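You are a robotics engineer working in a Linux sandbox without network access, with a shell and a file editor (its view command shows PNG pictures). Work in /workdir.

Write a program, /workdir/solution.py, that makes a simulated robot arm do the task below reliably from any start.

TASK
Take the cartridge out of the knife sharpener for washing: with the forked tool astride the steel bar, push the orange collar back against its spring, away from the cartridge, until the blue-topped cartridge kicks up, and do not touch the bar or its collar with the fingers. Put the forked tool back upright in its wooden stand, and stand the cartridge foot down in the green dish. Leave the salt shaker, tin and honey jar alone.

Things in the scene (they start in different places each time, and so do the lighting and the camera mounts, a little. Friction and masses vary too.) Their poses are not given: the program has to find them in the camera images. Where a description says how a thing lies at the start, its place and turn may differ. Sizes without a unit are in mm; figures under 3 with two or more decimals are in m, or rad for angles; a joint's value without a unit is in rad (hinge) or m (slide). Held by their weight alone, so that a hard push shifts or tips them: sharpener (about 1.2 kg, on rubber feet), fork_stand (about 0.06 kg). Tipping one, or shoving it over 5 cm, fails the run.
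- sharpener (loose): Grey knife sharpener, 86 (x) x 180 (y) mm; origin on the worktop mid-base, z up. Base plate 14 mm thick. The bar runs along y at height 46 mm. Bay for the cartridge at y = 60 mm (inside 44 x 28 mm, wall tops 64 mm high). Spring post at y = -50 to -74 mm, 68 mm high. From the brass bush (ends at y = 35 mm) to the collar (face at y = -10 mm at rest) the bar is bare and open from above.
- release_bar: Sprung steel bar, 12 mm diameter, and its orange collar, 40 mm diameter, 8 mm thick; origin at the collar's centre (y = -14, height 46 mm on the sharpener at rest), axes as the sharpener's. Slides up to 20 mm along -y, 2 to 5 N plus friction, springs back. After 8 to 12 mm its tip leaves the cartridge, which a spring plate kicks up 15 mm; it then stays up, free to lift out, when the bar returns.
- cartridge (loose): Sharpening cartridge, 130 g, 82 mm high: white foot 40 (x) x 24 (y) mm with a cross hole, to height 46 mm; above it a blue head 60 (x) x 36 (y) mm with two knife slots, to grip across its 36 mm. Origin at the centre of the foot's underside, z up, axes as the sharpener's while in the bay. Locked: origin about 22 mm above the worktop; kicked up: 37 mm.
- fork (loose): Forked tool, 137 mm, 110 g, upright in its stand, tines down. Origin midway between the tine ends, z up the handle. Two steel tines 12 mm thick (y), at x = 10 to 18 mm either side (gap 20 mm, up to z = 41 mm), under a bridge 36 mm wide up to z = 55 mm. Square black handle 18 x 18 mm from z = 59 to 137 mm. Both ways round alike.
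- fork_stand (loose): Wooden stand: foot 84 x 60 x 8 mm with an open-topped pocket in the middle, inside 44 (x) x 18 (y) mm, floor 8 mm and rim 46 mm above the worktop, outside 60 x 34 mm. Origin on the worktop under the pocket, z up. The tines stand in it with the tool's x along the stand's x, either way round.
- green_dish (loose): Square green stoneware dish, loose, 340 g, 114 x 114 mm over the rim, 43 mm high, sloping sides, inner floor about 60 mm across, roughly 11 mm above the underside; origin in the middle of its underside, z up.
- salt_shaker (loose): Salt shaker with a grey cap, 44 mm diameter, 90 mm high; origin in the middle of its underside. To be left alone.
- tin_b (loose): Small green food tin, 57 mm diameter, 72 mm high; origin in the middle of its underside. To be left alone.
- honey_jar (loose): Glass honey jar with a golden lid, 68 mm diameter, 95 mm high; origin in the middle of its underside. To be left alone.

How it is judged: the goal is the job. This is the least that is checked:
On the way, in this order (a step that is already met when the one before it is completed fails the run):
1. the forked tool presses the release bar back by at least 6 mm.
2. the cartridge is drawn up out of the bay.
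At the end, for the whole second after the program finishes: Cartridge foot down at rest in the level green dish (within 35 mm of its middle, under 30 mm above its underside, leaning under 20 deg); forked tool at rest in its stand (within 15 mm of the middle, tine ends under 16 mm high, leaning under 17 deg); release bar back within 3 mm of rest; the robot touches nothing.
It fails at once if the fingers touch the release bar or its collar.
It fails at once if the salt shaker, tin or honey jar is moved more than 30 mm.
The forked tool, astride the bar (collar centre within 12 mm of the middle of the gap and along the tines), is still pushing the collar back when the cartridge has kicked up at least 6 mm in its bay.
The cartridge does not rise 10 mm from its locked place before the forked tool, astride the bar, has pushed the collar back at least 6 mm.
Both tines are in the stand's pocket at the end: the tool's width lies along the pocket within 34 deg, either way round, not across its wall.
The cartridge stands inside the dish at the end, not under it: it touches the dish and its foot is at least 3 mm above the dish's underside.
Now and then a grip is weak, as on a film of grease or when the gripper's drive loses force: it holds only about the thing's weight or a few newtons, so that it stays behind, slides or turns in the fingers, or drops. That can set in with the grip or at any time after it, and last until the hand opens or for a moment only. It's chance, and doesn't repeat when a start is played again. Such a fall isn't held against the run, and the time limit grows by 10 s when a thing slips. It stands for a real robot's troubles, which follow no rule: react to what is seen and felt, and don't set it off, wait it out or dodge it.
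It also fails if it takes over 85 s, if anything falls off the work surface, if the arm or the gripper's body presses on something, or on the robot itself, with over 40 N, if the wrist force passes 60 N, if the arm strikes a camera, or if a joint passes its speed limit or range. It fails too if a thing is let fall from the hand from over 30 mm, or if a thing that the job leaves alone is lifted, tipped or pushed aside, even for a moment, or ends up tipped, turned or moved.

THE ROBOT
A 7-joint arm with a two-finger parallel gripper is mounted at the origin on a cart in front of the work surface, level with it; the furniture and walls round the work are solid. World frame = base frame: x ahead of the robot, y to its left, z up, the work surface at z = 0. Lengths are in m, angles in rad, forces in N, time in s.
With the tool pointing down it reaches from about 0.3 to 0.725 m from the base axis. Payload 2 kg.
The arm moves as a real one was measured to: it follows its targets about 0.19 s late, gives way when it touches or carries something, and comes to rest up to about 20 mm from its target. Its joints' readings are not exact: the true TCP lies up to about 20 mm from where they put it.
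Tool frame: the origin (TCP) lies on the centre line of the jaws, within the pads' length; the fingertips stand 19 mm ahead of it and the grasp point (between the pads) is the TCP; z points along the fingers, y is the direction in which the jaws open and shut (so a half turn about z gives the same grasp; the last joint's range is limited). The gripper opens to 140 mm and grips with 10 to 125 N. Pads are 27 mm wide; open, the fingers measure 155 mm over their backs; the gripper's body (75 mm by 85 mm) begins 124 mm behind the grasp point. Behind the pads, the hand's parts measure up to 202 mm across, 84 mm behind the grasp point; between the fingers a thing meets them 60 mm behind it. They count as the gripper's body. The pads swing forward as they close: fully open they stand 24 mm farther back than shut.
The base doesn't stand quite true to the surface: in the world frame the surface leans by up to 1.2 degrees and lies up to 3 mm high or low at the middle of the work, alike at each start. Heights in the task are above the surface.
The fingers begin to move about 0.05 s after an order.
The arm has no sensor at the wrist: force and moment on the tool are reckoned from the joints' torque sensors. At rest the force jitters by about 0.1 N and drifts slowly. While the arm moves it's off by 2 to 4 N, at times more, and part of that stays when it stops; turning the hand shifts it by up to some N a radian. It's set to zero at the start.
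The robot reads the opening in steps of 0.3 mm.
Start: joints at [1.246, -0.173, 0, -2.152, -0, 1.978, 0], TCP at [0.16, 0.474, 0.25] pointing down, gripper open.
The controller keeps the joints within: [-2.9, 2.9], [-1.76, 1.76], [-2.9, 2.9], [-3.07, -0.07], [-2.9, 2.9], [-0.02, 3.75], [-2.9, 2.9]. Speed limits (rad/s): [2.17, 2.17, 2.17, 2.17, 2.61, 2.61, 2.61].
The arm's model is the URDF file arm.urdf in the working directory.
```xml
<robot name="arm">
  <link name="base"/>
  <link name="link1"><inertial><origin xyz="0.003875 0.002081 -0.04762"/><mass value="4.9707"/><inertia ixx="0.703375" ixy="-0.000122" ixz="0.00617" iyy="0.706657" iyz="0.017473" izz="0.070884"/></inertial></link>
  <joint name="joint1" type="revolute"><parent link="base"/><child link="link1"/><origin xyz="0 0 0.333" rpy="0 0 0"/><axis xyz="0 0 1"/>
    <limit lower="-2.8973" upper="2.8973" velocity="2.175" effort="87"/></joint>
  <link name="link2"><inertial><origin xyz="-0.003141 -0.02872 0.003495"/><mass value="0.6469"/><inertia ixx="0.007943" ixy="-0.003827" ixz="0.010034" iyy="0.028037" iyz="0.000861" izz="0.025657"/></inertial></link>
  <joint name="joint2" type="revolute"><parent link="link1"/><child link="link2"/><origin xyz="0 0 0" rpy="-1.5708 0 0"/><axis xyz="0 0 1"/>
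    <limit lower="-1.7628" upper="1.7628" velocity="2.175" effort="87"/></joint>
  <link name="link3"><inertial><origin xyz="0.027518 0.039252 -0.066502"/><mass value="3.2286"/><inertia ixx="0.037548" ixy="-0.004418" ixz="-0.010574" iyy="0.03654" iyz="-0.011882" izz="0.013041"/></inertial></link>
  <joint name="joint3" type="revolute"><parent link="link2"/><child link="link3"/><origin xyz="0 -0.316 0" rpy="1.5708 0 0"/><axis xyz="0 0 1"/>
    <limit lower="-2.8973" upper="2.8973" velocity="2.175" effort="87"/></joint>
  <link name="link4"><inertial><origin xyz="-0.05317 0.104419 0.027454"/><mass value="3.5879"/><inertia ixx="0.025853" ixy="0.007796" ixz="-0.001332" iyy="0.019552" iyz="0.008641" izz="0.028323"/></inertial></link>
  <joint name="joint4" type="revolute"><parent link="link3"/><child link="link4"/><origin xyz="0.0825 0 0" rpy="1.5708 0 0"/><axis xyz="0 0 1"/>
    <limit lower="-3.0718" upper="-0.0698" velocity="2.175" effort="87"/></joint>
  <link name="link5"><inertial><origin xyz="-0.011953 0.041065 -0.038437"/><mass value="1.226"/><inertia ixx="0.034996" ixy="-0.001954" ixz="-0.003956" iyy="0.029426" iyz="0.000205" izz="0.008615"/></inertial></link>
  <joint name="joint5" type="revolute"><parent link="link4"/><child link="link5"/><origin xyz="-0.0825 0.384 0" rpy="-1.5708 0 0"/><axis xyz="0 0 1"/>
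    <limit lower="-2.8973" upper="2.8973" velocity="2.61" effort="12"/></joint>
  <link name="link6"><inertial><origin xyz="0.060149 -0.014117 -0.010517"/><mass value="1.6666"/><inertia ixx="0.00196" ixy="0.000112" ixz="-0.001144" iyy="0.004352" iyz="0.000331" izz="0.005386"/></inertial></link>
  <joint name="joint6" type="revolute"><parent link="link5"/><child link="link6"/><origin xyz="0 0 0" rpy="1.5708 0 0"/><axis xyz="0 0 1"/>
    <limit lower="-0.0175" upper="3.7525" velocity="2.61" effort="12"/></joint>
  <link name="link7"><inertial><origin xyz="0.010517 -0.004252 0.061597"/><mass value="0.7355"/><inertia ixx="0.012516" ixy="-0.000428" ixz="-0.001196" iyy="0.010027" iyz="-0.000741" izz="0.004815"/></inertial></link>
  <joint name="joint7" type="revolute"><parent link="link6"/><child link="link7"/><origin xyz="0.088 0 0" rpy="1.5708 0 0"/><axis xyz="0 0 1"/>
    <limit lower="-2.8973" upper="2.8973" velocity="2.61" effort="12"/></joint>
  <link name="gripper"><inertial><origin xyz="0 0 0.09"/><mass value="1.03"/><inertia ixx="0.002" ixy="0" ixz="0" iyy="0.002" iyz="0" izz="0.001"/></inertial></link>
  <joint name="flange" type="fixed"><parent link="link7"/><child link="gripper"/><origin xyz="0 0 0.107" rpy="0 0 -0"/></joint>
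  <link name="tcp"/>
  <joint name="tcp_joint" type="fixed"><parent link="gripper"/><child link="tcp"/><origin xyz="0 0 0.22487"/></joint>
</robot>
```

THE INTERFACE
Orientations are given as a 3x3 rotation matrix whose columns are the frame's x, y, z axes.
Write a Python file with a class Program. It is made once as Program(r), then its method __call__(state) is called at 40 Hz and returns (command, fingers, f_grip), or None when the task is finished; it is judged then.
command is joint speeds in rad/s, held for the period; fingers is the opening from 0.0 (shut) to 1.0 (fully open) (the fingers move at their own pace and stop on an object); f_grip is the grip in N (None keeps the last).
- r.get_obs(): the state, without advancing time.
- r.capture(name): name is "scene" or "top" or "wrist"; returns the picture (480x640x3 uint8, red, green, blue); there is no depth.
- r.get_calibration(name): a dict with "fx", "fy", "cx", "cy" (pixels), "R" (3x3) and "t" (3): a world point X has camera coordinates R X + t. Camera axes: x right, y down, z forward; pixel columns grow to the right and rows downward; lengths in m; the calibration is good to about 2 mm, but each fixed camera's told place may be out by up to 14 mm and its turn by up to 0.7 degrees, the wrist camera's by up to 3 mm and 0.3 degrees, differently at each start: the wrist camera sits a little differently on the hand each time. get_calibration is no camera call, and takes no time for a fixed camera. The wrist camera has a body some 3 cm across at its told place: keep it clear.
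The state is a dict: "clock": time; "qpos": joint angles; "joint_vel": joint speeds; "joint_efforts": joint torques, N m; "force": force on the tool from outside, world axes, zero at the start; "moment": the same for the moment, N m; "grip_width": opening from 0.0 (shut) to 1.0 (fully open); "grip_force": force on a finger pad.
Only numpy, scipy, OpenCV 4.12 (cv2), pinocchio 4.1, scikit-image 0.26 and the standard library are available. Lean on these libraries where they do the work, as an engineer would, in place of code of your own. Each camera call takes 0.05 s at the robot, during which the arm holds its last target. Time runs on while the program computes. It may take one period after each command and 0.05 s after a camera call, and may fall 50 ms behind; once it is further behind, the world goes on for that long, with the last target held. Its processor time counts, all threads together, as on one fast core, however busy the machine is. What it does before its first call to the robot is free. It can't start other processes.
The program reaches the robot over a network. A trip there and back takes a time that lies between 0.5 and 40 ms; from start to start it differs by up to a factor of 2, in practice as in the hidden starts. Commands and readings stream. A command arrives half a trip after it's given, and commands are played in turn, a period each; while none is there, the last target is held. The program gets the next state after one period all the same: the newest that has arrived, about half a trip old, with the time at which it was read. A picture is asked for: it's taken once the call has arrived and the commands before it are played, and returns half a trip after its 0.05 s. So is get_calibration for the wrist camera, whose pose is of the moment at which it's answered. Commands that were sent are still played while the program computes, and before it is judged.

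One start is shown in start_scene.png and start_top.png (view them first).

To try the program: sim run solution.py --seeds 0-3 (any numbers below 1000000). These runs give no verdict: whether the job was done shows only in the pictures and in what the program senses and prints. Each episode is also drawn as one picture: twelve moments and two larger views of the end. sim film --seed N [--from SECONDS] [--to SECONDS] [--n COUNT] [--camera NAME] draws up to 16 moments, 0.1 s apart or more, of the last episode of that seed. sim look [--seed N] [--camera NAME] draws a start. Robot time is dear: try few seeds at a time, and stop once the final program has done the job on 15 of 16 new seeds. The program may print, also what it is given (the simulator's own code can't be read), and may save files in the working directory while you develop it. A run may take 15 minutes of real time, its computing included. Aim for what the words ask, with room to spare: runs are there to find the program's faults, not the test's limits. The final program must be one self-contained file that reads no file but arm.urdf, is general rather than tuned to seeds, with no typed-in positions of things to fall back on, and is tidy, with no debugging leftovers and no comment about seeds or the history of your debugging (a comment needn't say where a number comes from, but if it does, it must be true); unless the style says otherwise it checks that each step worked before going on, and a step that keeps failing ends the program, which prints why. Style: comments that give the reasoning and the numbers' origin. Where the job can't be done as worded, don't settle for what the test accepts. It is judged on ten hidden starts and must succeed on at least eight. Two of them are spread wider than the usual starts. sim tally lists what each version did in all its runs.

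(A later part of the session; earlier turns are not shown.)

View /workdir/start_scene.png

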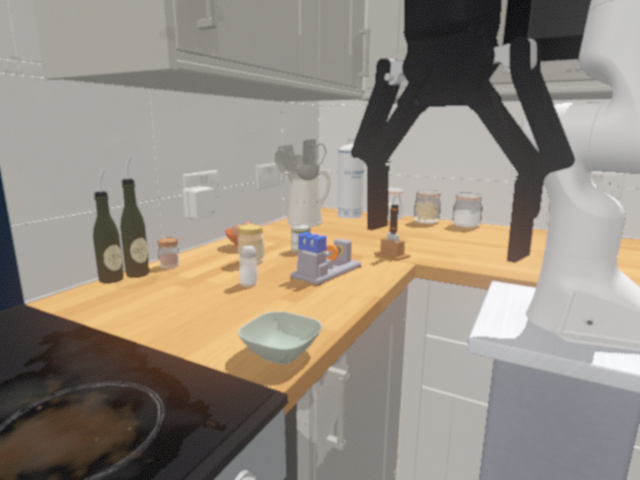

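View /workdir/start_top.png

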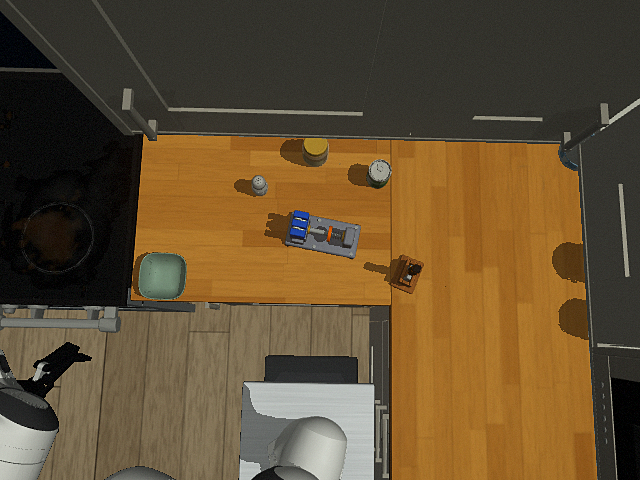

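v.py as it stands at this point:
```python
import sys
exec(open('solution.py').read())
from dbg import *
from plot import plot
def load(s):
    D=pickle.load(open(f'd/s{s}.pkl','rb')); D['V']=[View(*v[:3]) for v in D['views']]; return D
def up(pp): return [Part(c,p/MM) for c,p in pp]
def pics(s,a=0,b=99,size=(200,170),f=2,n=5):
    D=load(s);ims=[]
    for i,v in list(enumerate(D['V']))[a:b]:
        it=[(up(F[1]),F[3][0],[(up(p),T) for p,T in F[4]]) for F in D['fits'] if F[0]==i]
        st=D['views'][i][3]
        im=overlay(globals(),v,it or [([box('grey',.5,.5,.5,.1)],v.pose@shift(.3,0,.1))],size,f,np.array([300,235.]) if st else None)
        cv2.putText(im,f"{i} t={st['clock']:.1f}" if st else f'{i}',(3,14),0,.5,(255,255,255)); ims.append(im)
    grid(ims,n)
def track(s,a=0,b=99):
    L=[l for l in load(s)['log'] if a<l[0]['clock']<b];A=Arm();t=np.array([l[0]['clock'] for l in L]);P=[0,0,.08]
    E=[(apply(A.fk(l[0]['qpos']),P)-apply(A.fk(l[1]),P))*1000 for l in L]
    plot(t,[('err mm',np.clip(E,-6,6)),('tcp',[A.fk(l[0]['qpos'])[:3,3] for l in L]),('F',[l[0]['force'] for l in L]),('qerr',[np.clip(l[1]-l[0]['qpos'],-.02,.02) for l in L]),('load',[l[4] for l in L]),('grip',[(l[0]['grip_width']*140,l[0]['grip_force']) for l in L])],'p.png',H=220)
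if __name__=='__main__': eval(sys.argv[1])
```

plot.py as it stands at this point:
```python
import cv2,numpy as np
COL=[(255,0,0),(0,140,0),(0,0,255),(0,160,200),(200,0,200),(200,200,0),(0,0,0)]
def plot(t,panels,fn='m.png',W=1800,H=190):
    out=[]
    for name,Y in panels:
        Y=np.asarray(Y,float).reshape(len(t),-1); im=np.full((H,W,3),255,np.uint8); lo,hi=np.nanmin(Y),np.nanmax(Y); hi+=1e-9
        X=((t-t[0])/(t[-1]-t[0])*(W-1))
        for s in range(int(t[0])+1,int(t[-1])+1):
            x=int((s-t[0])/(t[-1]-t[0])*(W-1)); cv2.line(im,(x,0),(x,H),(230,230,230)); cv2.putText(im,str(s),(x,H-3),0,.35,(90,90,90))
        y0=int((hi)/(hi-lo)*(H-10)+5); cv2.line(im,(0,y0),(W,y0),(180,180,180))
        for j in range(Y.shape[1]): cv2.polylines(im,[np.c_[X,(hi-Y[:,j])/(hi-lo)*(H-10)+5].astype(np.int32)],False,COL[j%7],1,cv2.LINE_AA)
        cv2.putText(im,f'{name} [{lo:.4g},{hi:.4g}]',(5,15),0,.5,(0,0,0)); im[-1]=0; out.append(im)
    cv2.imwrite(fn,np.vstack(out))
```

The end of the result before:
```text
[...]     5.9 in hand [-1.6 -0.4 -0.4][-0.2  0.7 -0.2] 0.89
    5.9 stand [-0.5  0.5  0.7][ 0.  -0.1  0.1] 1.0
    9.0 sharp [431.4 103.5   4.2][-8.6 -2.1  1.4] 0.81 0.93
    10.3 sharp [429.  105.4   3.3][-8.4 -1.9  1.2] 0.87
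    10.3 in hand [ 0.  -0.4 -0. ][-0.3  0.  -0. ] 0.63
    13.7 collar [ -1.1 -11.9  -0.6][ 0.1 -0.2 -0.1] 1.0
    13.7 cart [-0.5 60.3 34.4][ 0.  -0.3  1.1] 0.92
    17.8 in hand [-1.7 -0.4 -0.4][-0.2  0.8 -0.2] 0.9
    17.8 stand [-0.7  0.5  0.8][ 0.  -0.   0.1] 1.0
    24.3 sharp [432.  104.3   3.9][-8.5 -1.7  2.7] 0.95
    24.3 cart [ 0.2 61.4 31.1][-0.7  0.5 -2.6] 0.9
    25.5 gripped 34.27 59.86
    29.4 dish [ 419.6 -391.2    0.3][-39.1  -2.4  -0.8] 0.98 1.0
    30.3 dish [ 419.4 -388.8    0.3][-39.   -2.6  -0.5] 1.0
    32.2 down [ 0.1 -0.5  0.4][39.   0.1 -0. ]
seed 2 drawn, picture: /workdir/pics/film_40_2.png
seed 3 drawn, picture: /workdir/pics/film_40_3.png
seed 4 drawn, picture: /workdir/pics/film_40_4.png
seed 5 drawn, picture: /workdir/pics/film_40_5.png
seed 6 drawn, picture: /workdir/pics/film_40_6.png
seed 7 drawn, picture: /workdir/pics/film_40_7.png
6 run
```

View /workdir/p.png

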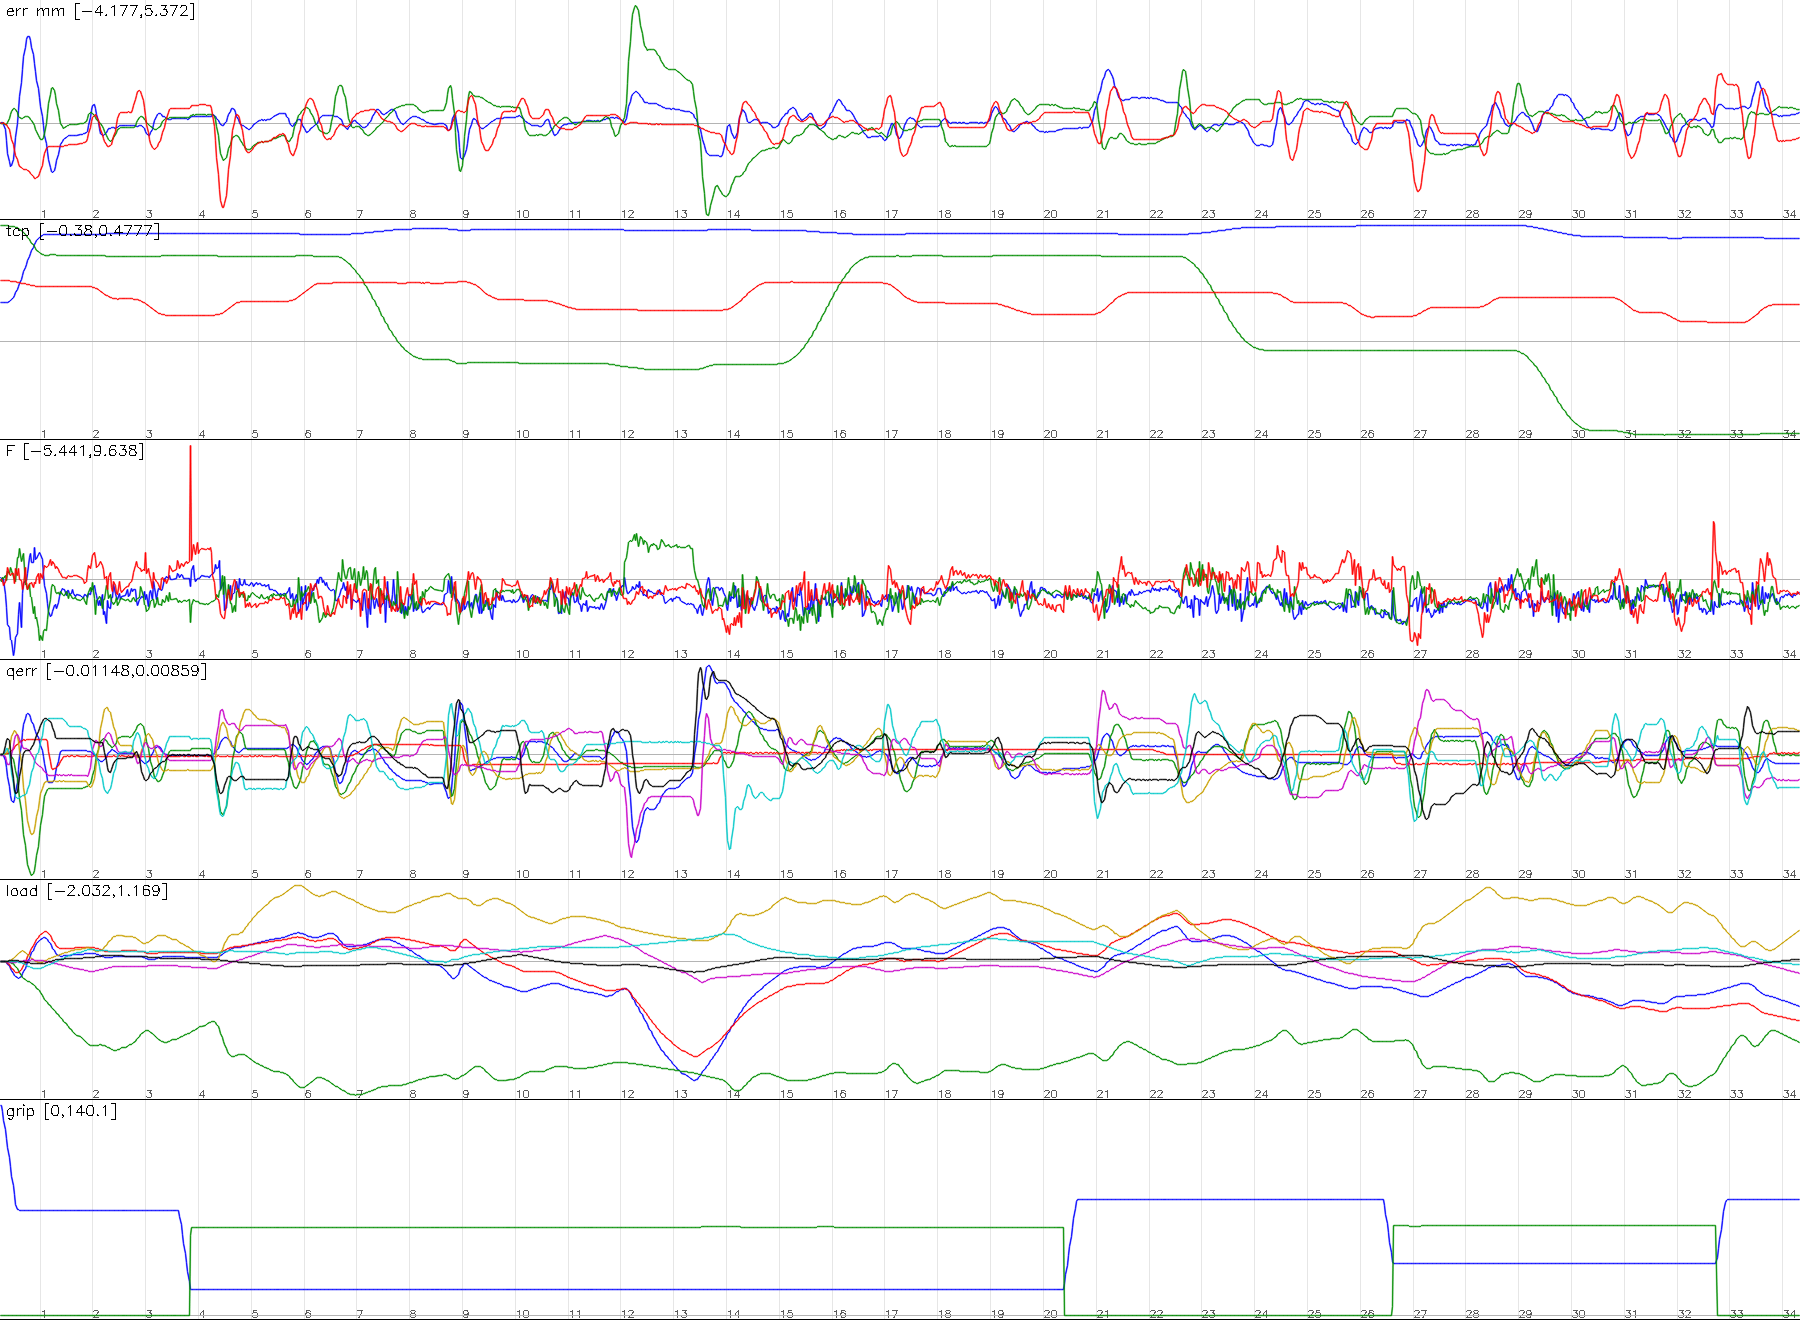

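```bash
cd /workdir; python3 v.py 'track(7,20),pics(7,10,19,(260,240),2,4)'
```

View /workdir/p.png

View /workdir/m.png

View /workdir/pics/film_40_7.png

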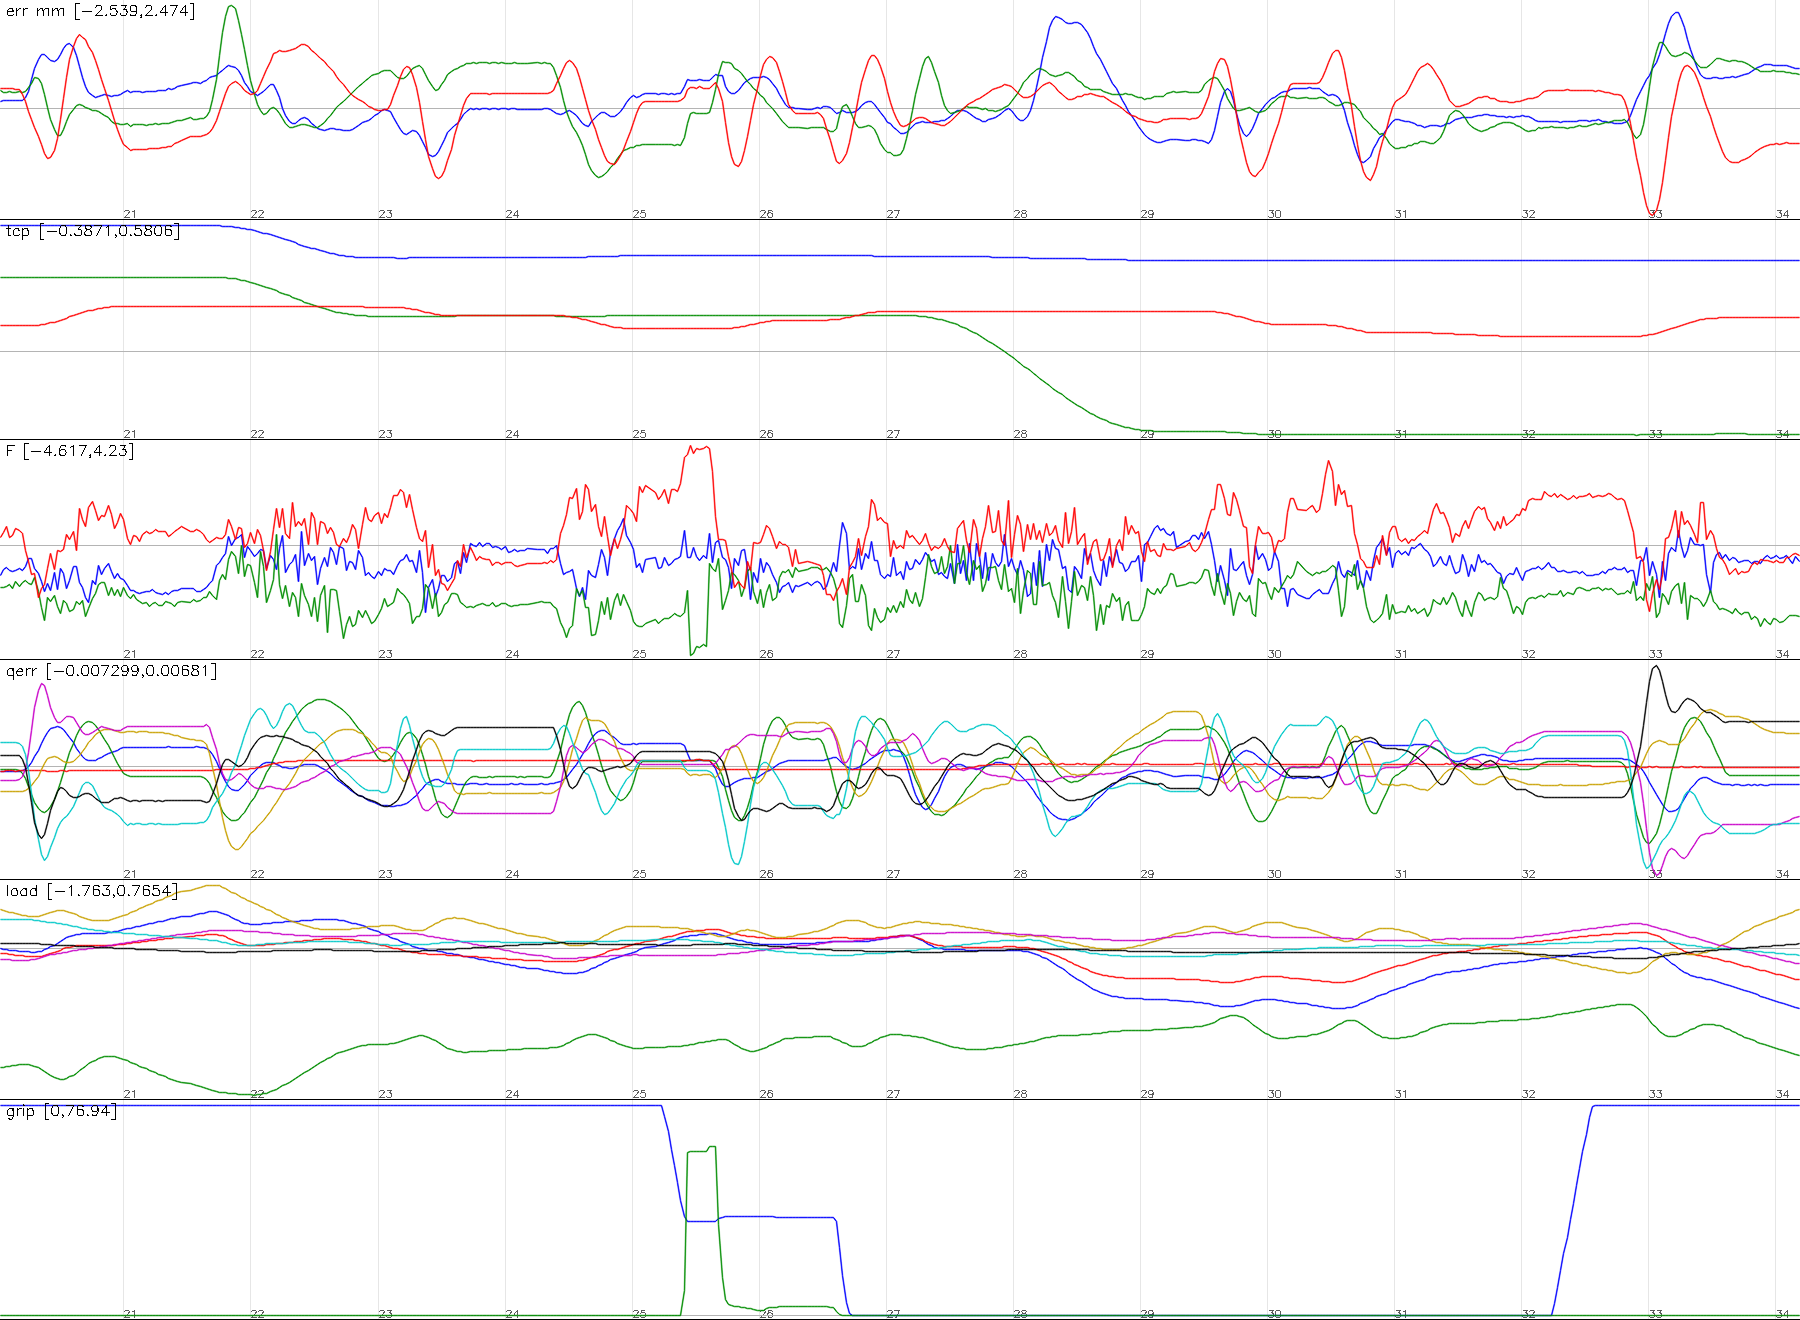

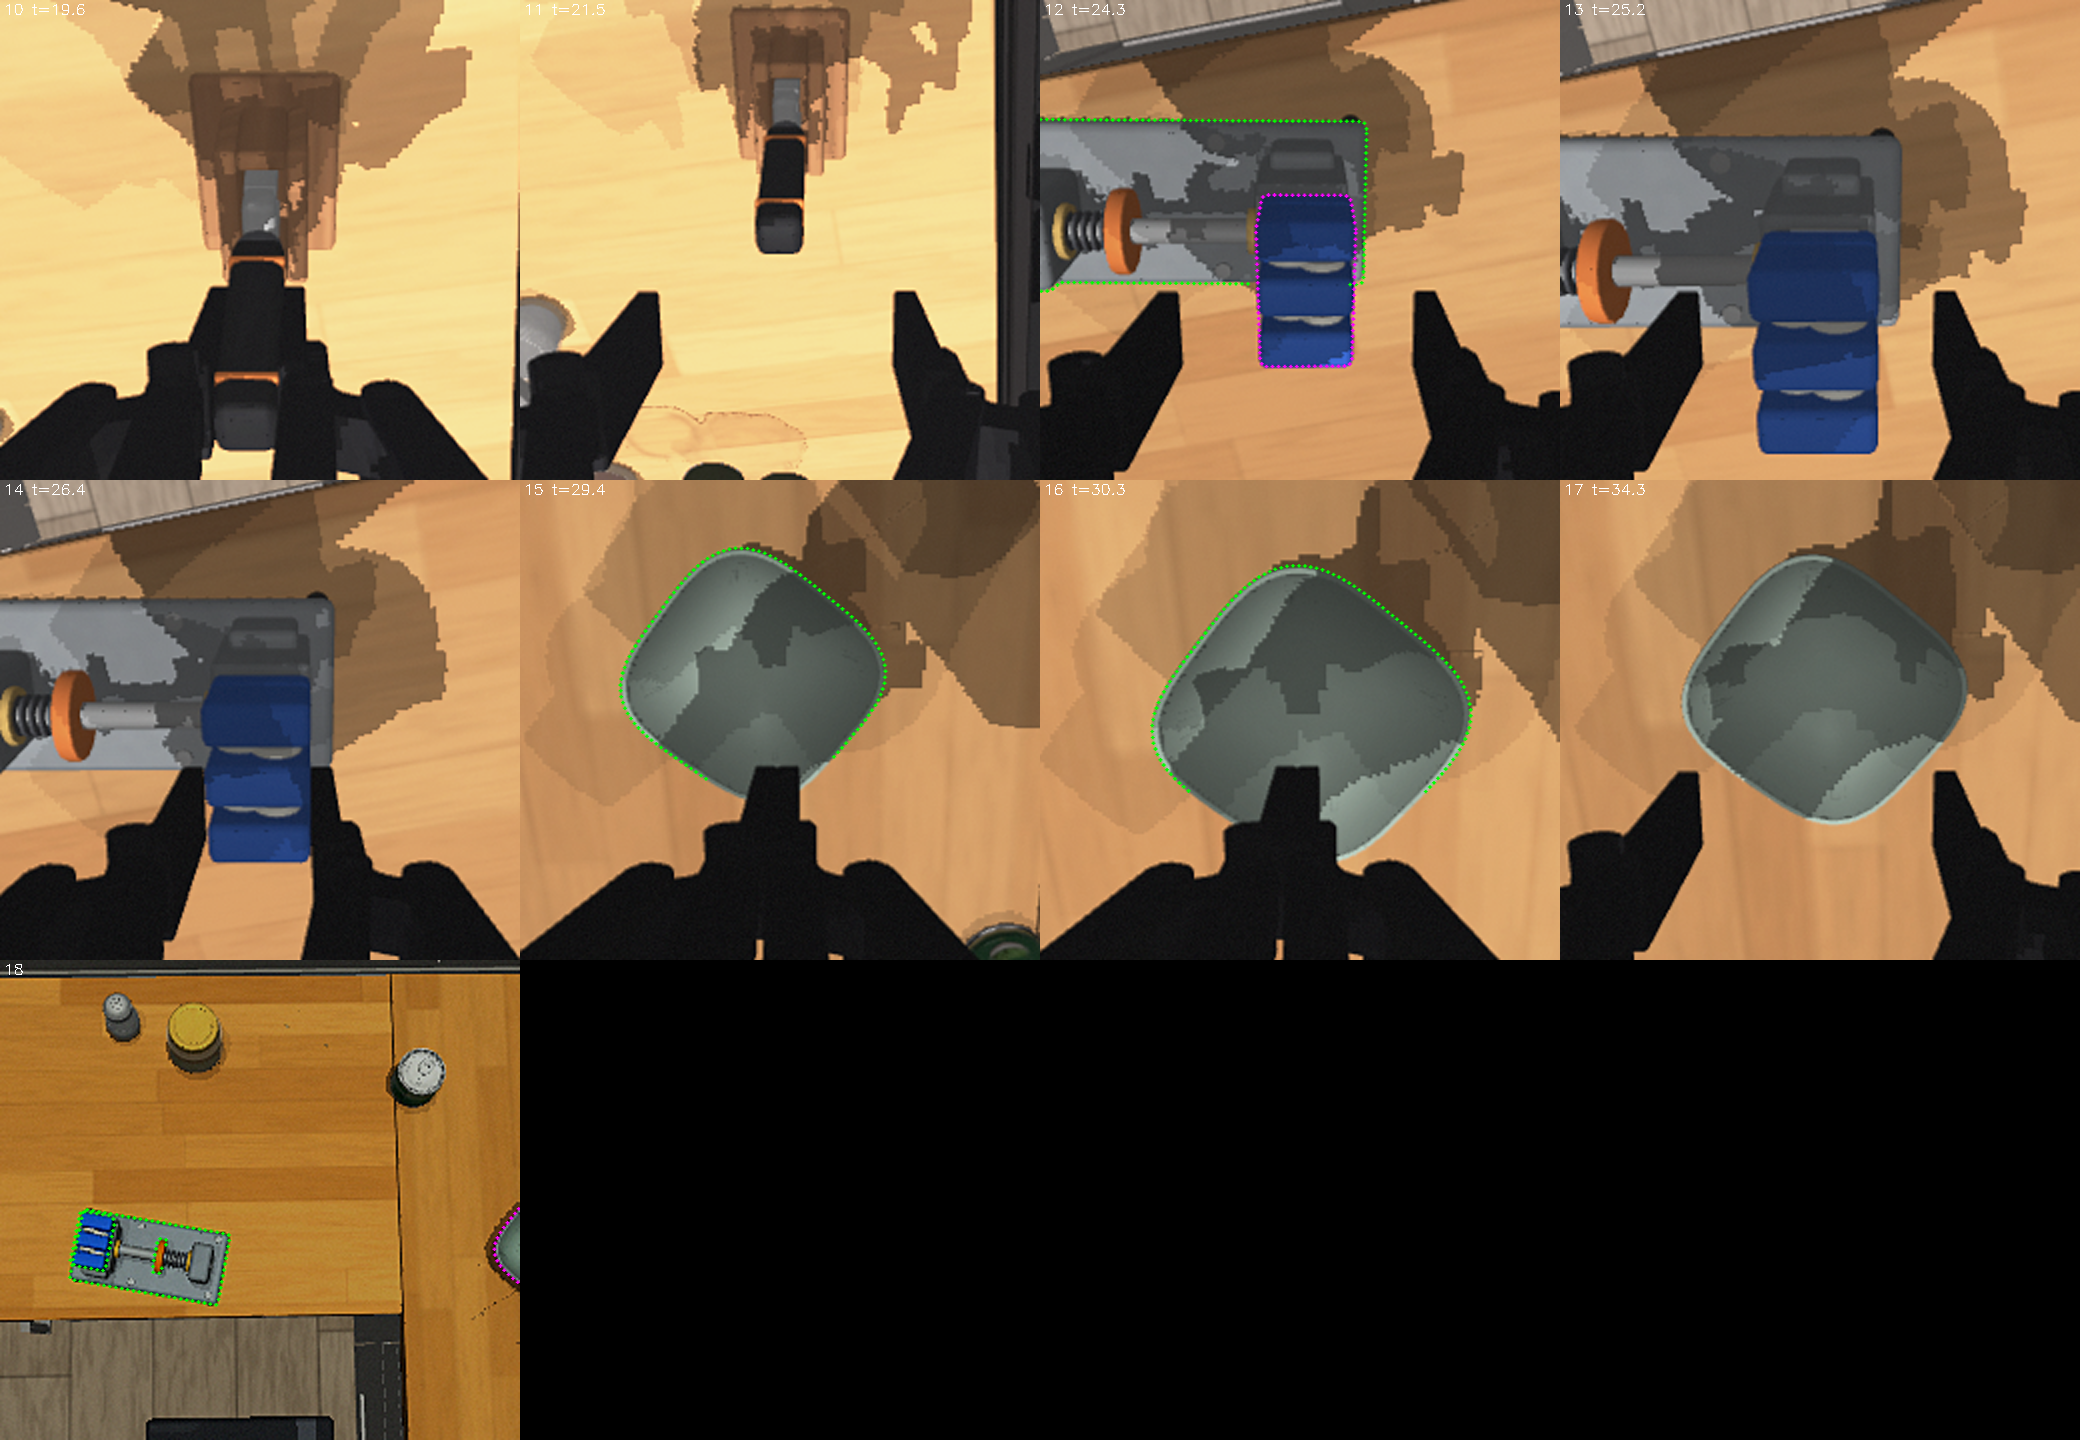

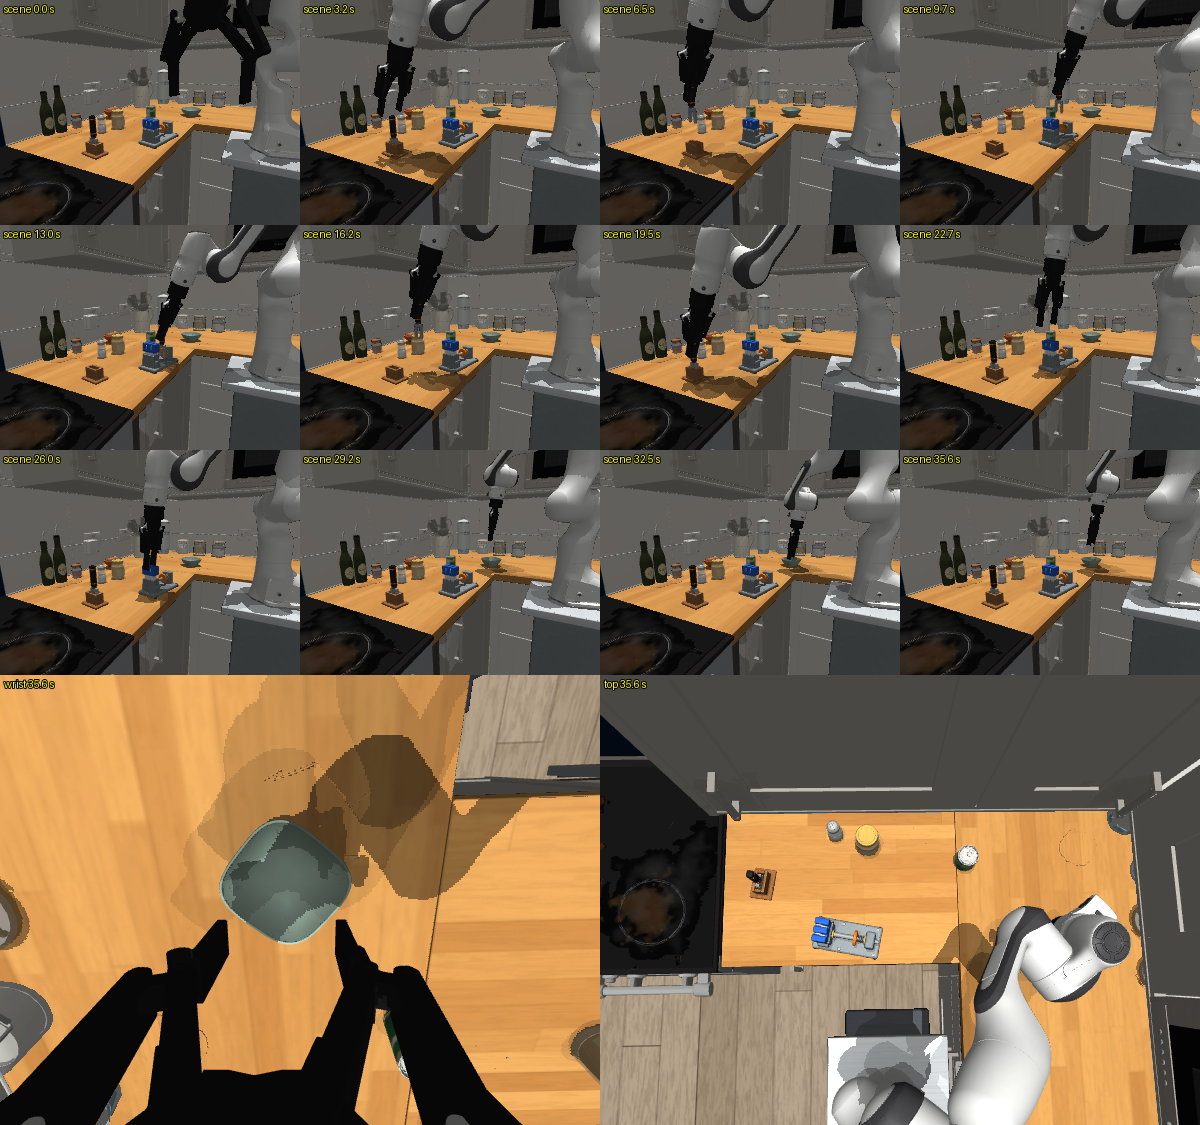

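```bash
cd /workdir; cat > t.py <<'E'
exec(open('v.py').read().split("if __name")[0])
from scipy.optimize import least_squares
import collections
Ds={s:load(s) for s in range(1,8)}
# per-part, per-side mean edge offset (px)
def sides(name,parts,sel,sig):
    acc=collections.defaultdict(list)
    for s,D in Ds.items():
        for F in D['fits']:
            if D['views'][F[0]][3] is None or not sel(F): continue
            v=D['V'][F[0]];scr=[(up(p),T) for p,T in F[4]];T,_=fit(v,parts,F[3][0],sig,None,scr)
            p,n,c=outline(v,parts,T,scr,2);px=v.project(apply(T,p));o,w,u=edge_offsets(v,px,n,c,3)
            for i,P in enumerate(parts):
                m=((p>=P.low-1e-6)&(p<=P.high+1e-6)).all(1)&(w>.5)&(c==P.colour)
                for nm,d in (('near',(0,-1)),('far',(0,1)),('L',(-1,0)),('R',(1,0))):
                    k=m&(n@d>.9)
                    if k.sum()>2: acc[i,nm].append(np.median(o[k]))
    print(name)
    for k in sorted(acc): print('  ',k,len(acc[k]),'%.2f +- %.2f'%(np.mean(acc[k]),np.std(acc[k])))
sides('sharp',LOADED_SHARPENER,lambda F:len(F[1])==len(LOADED_SHARPENER) and F[1][0][0]=='grey' and F[1][-1][0]=='blue',[9,9,9,3,3,3])
sides('stand',LOADED_STAND,lambda F:len(F[1])==len(LOADED_STAND) and F[1][0][0]=='brown',[9,9,9,3,3,3])
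sides('head',HEAD,lambda F:len(F[1])==1 and F[1][0][0]=='blue',[9,9,9,3,3,3])
# bands: R-G along the handle's near face
from plot import plot
zs=np.arange(50,140,.25);Y=[]
for s,D in Ds.items():
    F=[F for F in D['fits'] if len(F[1])==len(FORK) and F[1][-1][0]=='black'][0];v=D['V'][F[0]];T=F[3][0]
    px=v.project(apply(T,np.c_[zs*0-9.5,zs*0,zs]*MM));Y.append(sample(v.smooth[...,0]-v.smooth[...,1],px[None])[0])
plot(zs,[('band',np.array(Y).T)],'p.png',H=300)
D=Ds[7];grid([cv2.resize(D['V'][i].image[170:350,250:350,::-1],None,fx=5,fy=5,interpolation=cv2.INTER_CUBIC) for i in (1,2,4,6)],4)
E
python3 t.py
```

View /workdir/p.png

View /workdir/m.png

```text
sharp
   (0, 'L') 14 -0.07 +- 0.18
   (0, 'R') 14 0.17 +- 0.14
   (0, 'far') 14 -0.23 +- 0.15
   (0, 'near') 14 -0.10 +- 0.09
   (1, 'L') 14 0.89 +- 0.27
   (1, 'R') 3 -1.90 +- 0.19
   (1, 'far') 12 0.02 +- 0.16
   (4, 'L') 14 0.15 +- 0.12
   (4, 'R') 14 -1.84 +- 0.20
   (4, 'far') 14 -0.20 +- 0.18
   (4, 'near') 14 -0.71 +- 0.24
   (5, 'L') 14 -0.39 +- 0.19
   (5, 'R') 14 -0.12 +- 0.15
   (5, 'far') 10 -0.52 +- 0.30
   (5, 'near') 14 -0.11 +- 0.13
stand
   (0, 'L') 14 0.06 +- 0.03
   (0, 'R') 14 0.13 +- 0.05
   (0, 'far') 14 0.10 +- 0.14
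   (0, 'near') 14 0.01 +- 0.07
   (1, 'L') 4 0.00 +- 0.02
   (1, 'R') 6 -0.13 +- 0.12
   (1, 'far') 14 -0.07 +- 0.21
   (2, 'L') 13 0.56 +- 0.15
   (2, 'R') 13 0.17 +- 0.24
   (4, 'L') 14 0.39 +- 0.15
   (4, 'R') 14 0.07 +- 0.26
   (5, 'L') 14 -0.43 +- 0.16
   (5, 'R') 14 -0.75 +- 0.22
   (5, 'far') 14 0.04 +- 0.10
   (5, 'near') 14 0.49 +- 0.68
head
   (0, 'L') 14 -0.12 +- 0.11
   (0, 'R') 14 -0.03 +- 0.16
   (0, 'far') 14 0.08 +- 0.19
   (0, 'near') 14 0.16 +- 0.11
```

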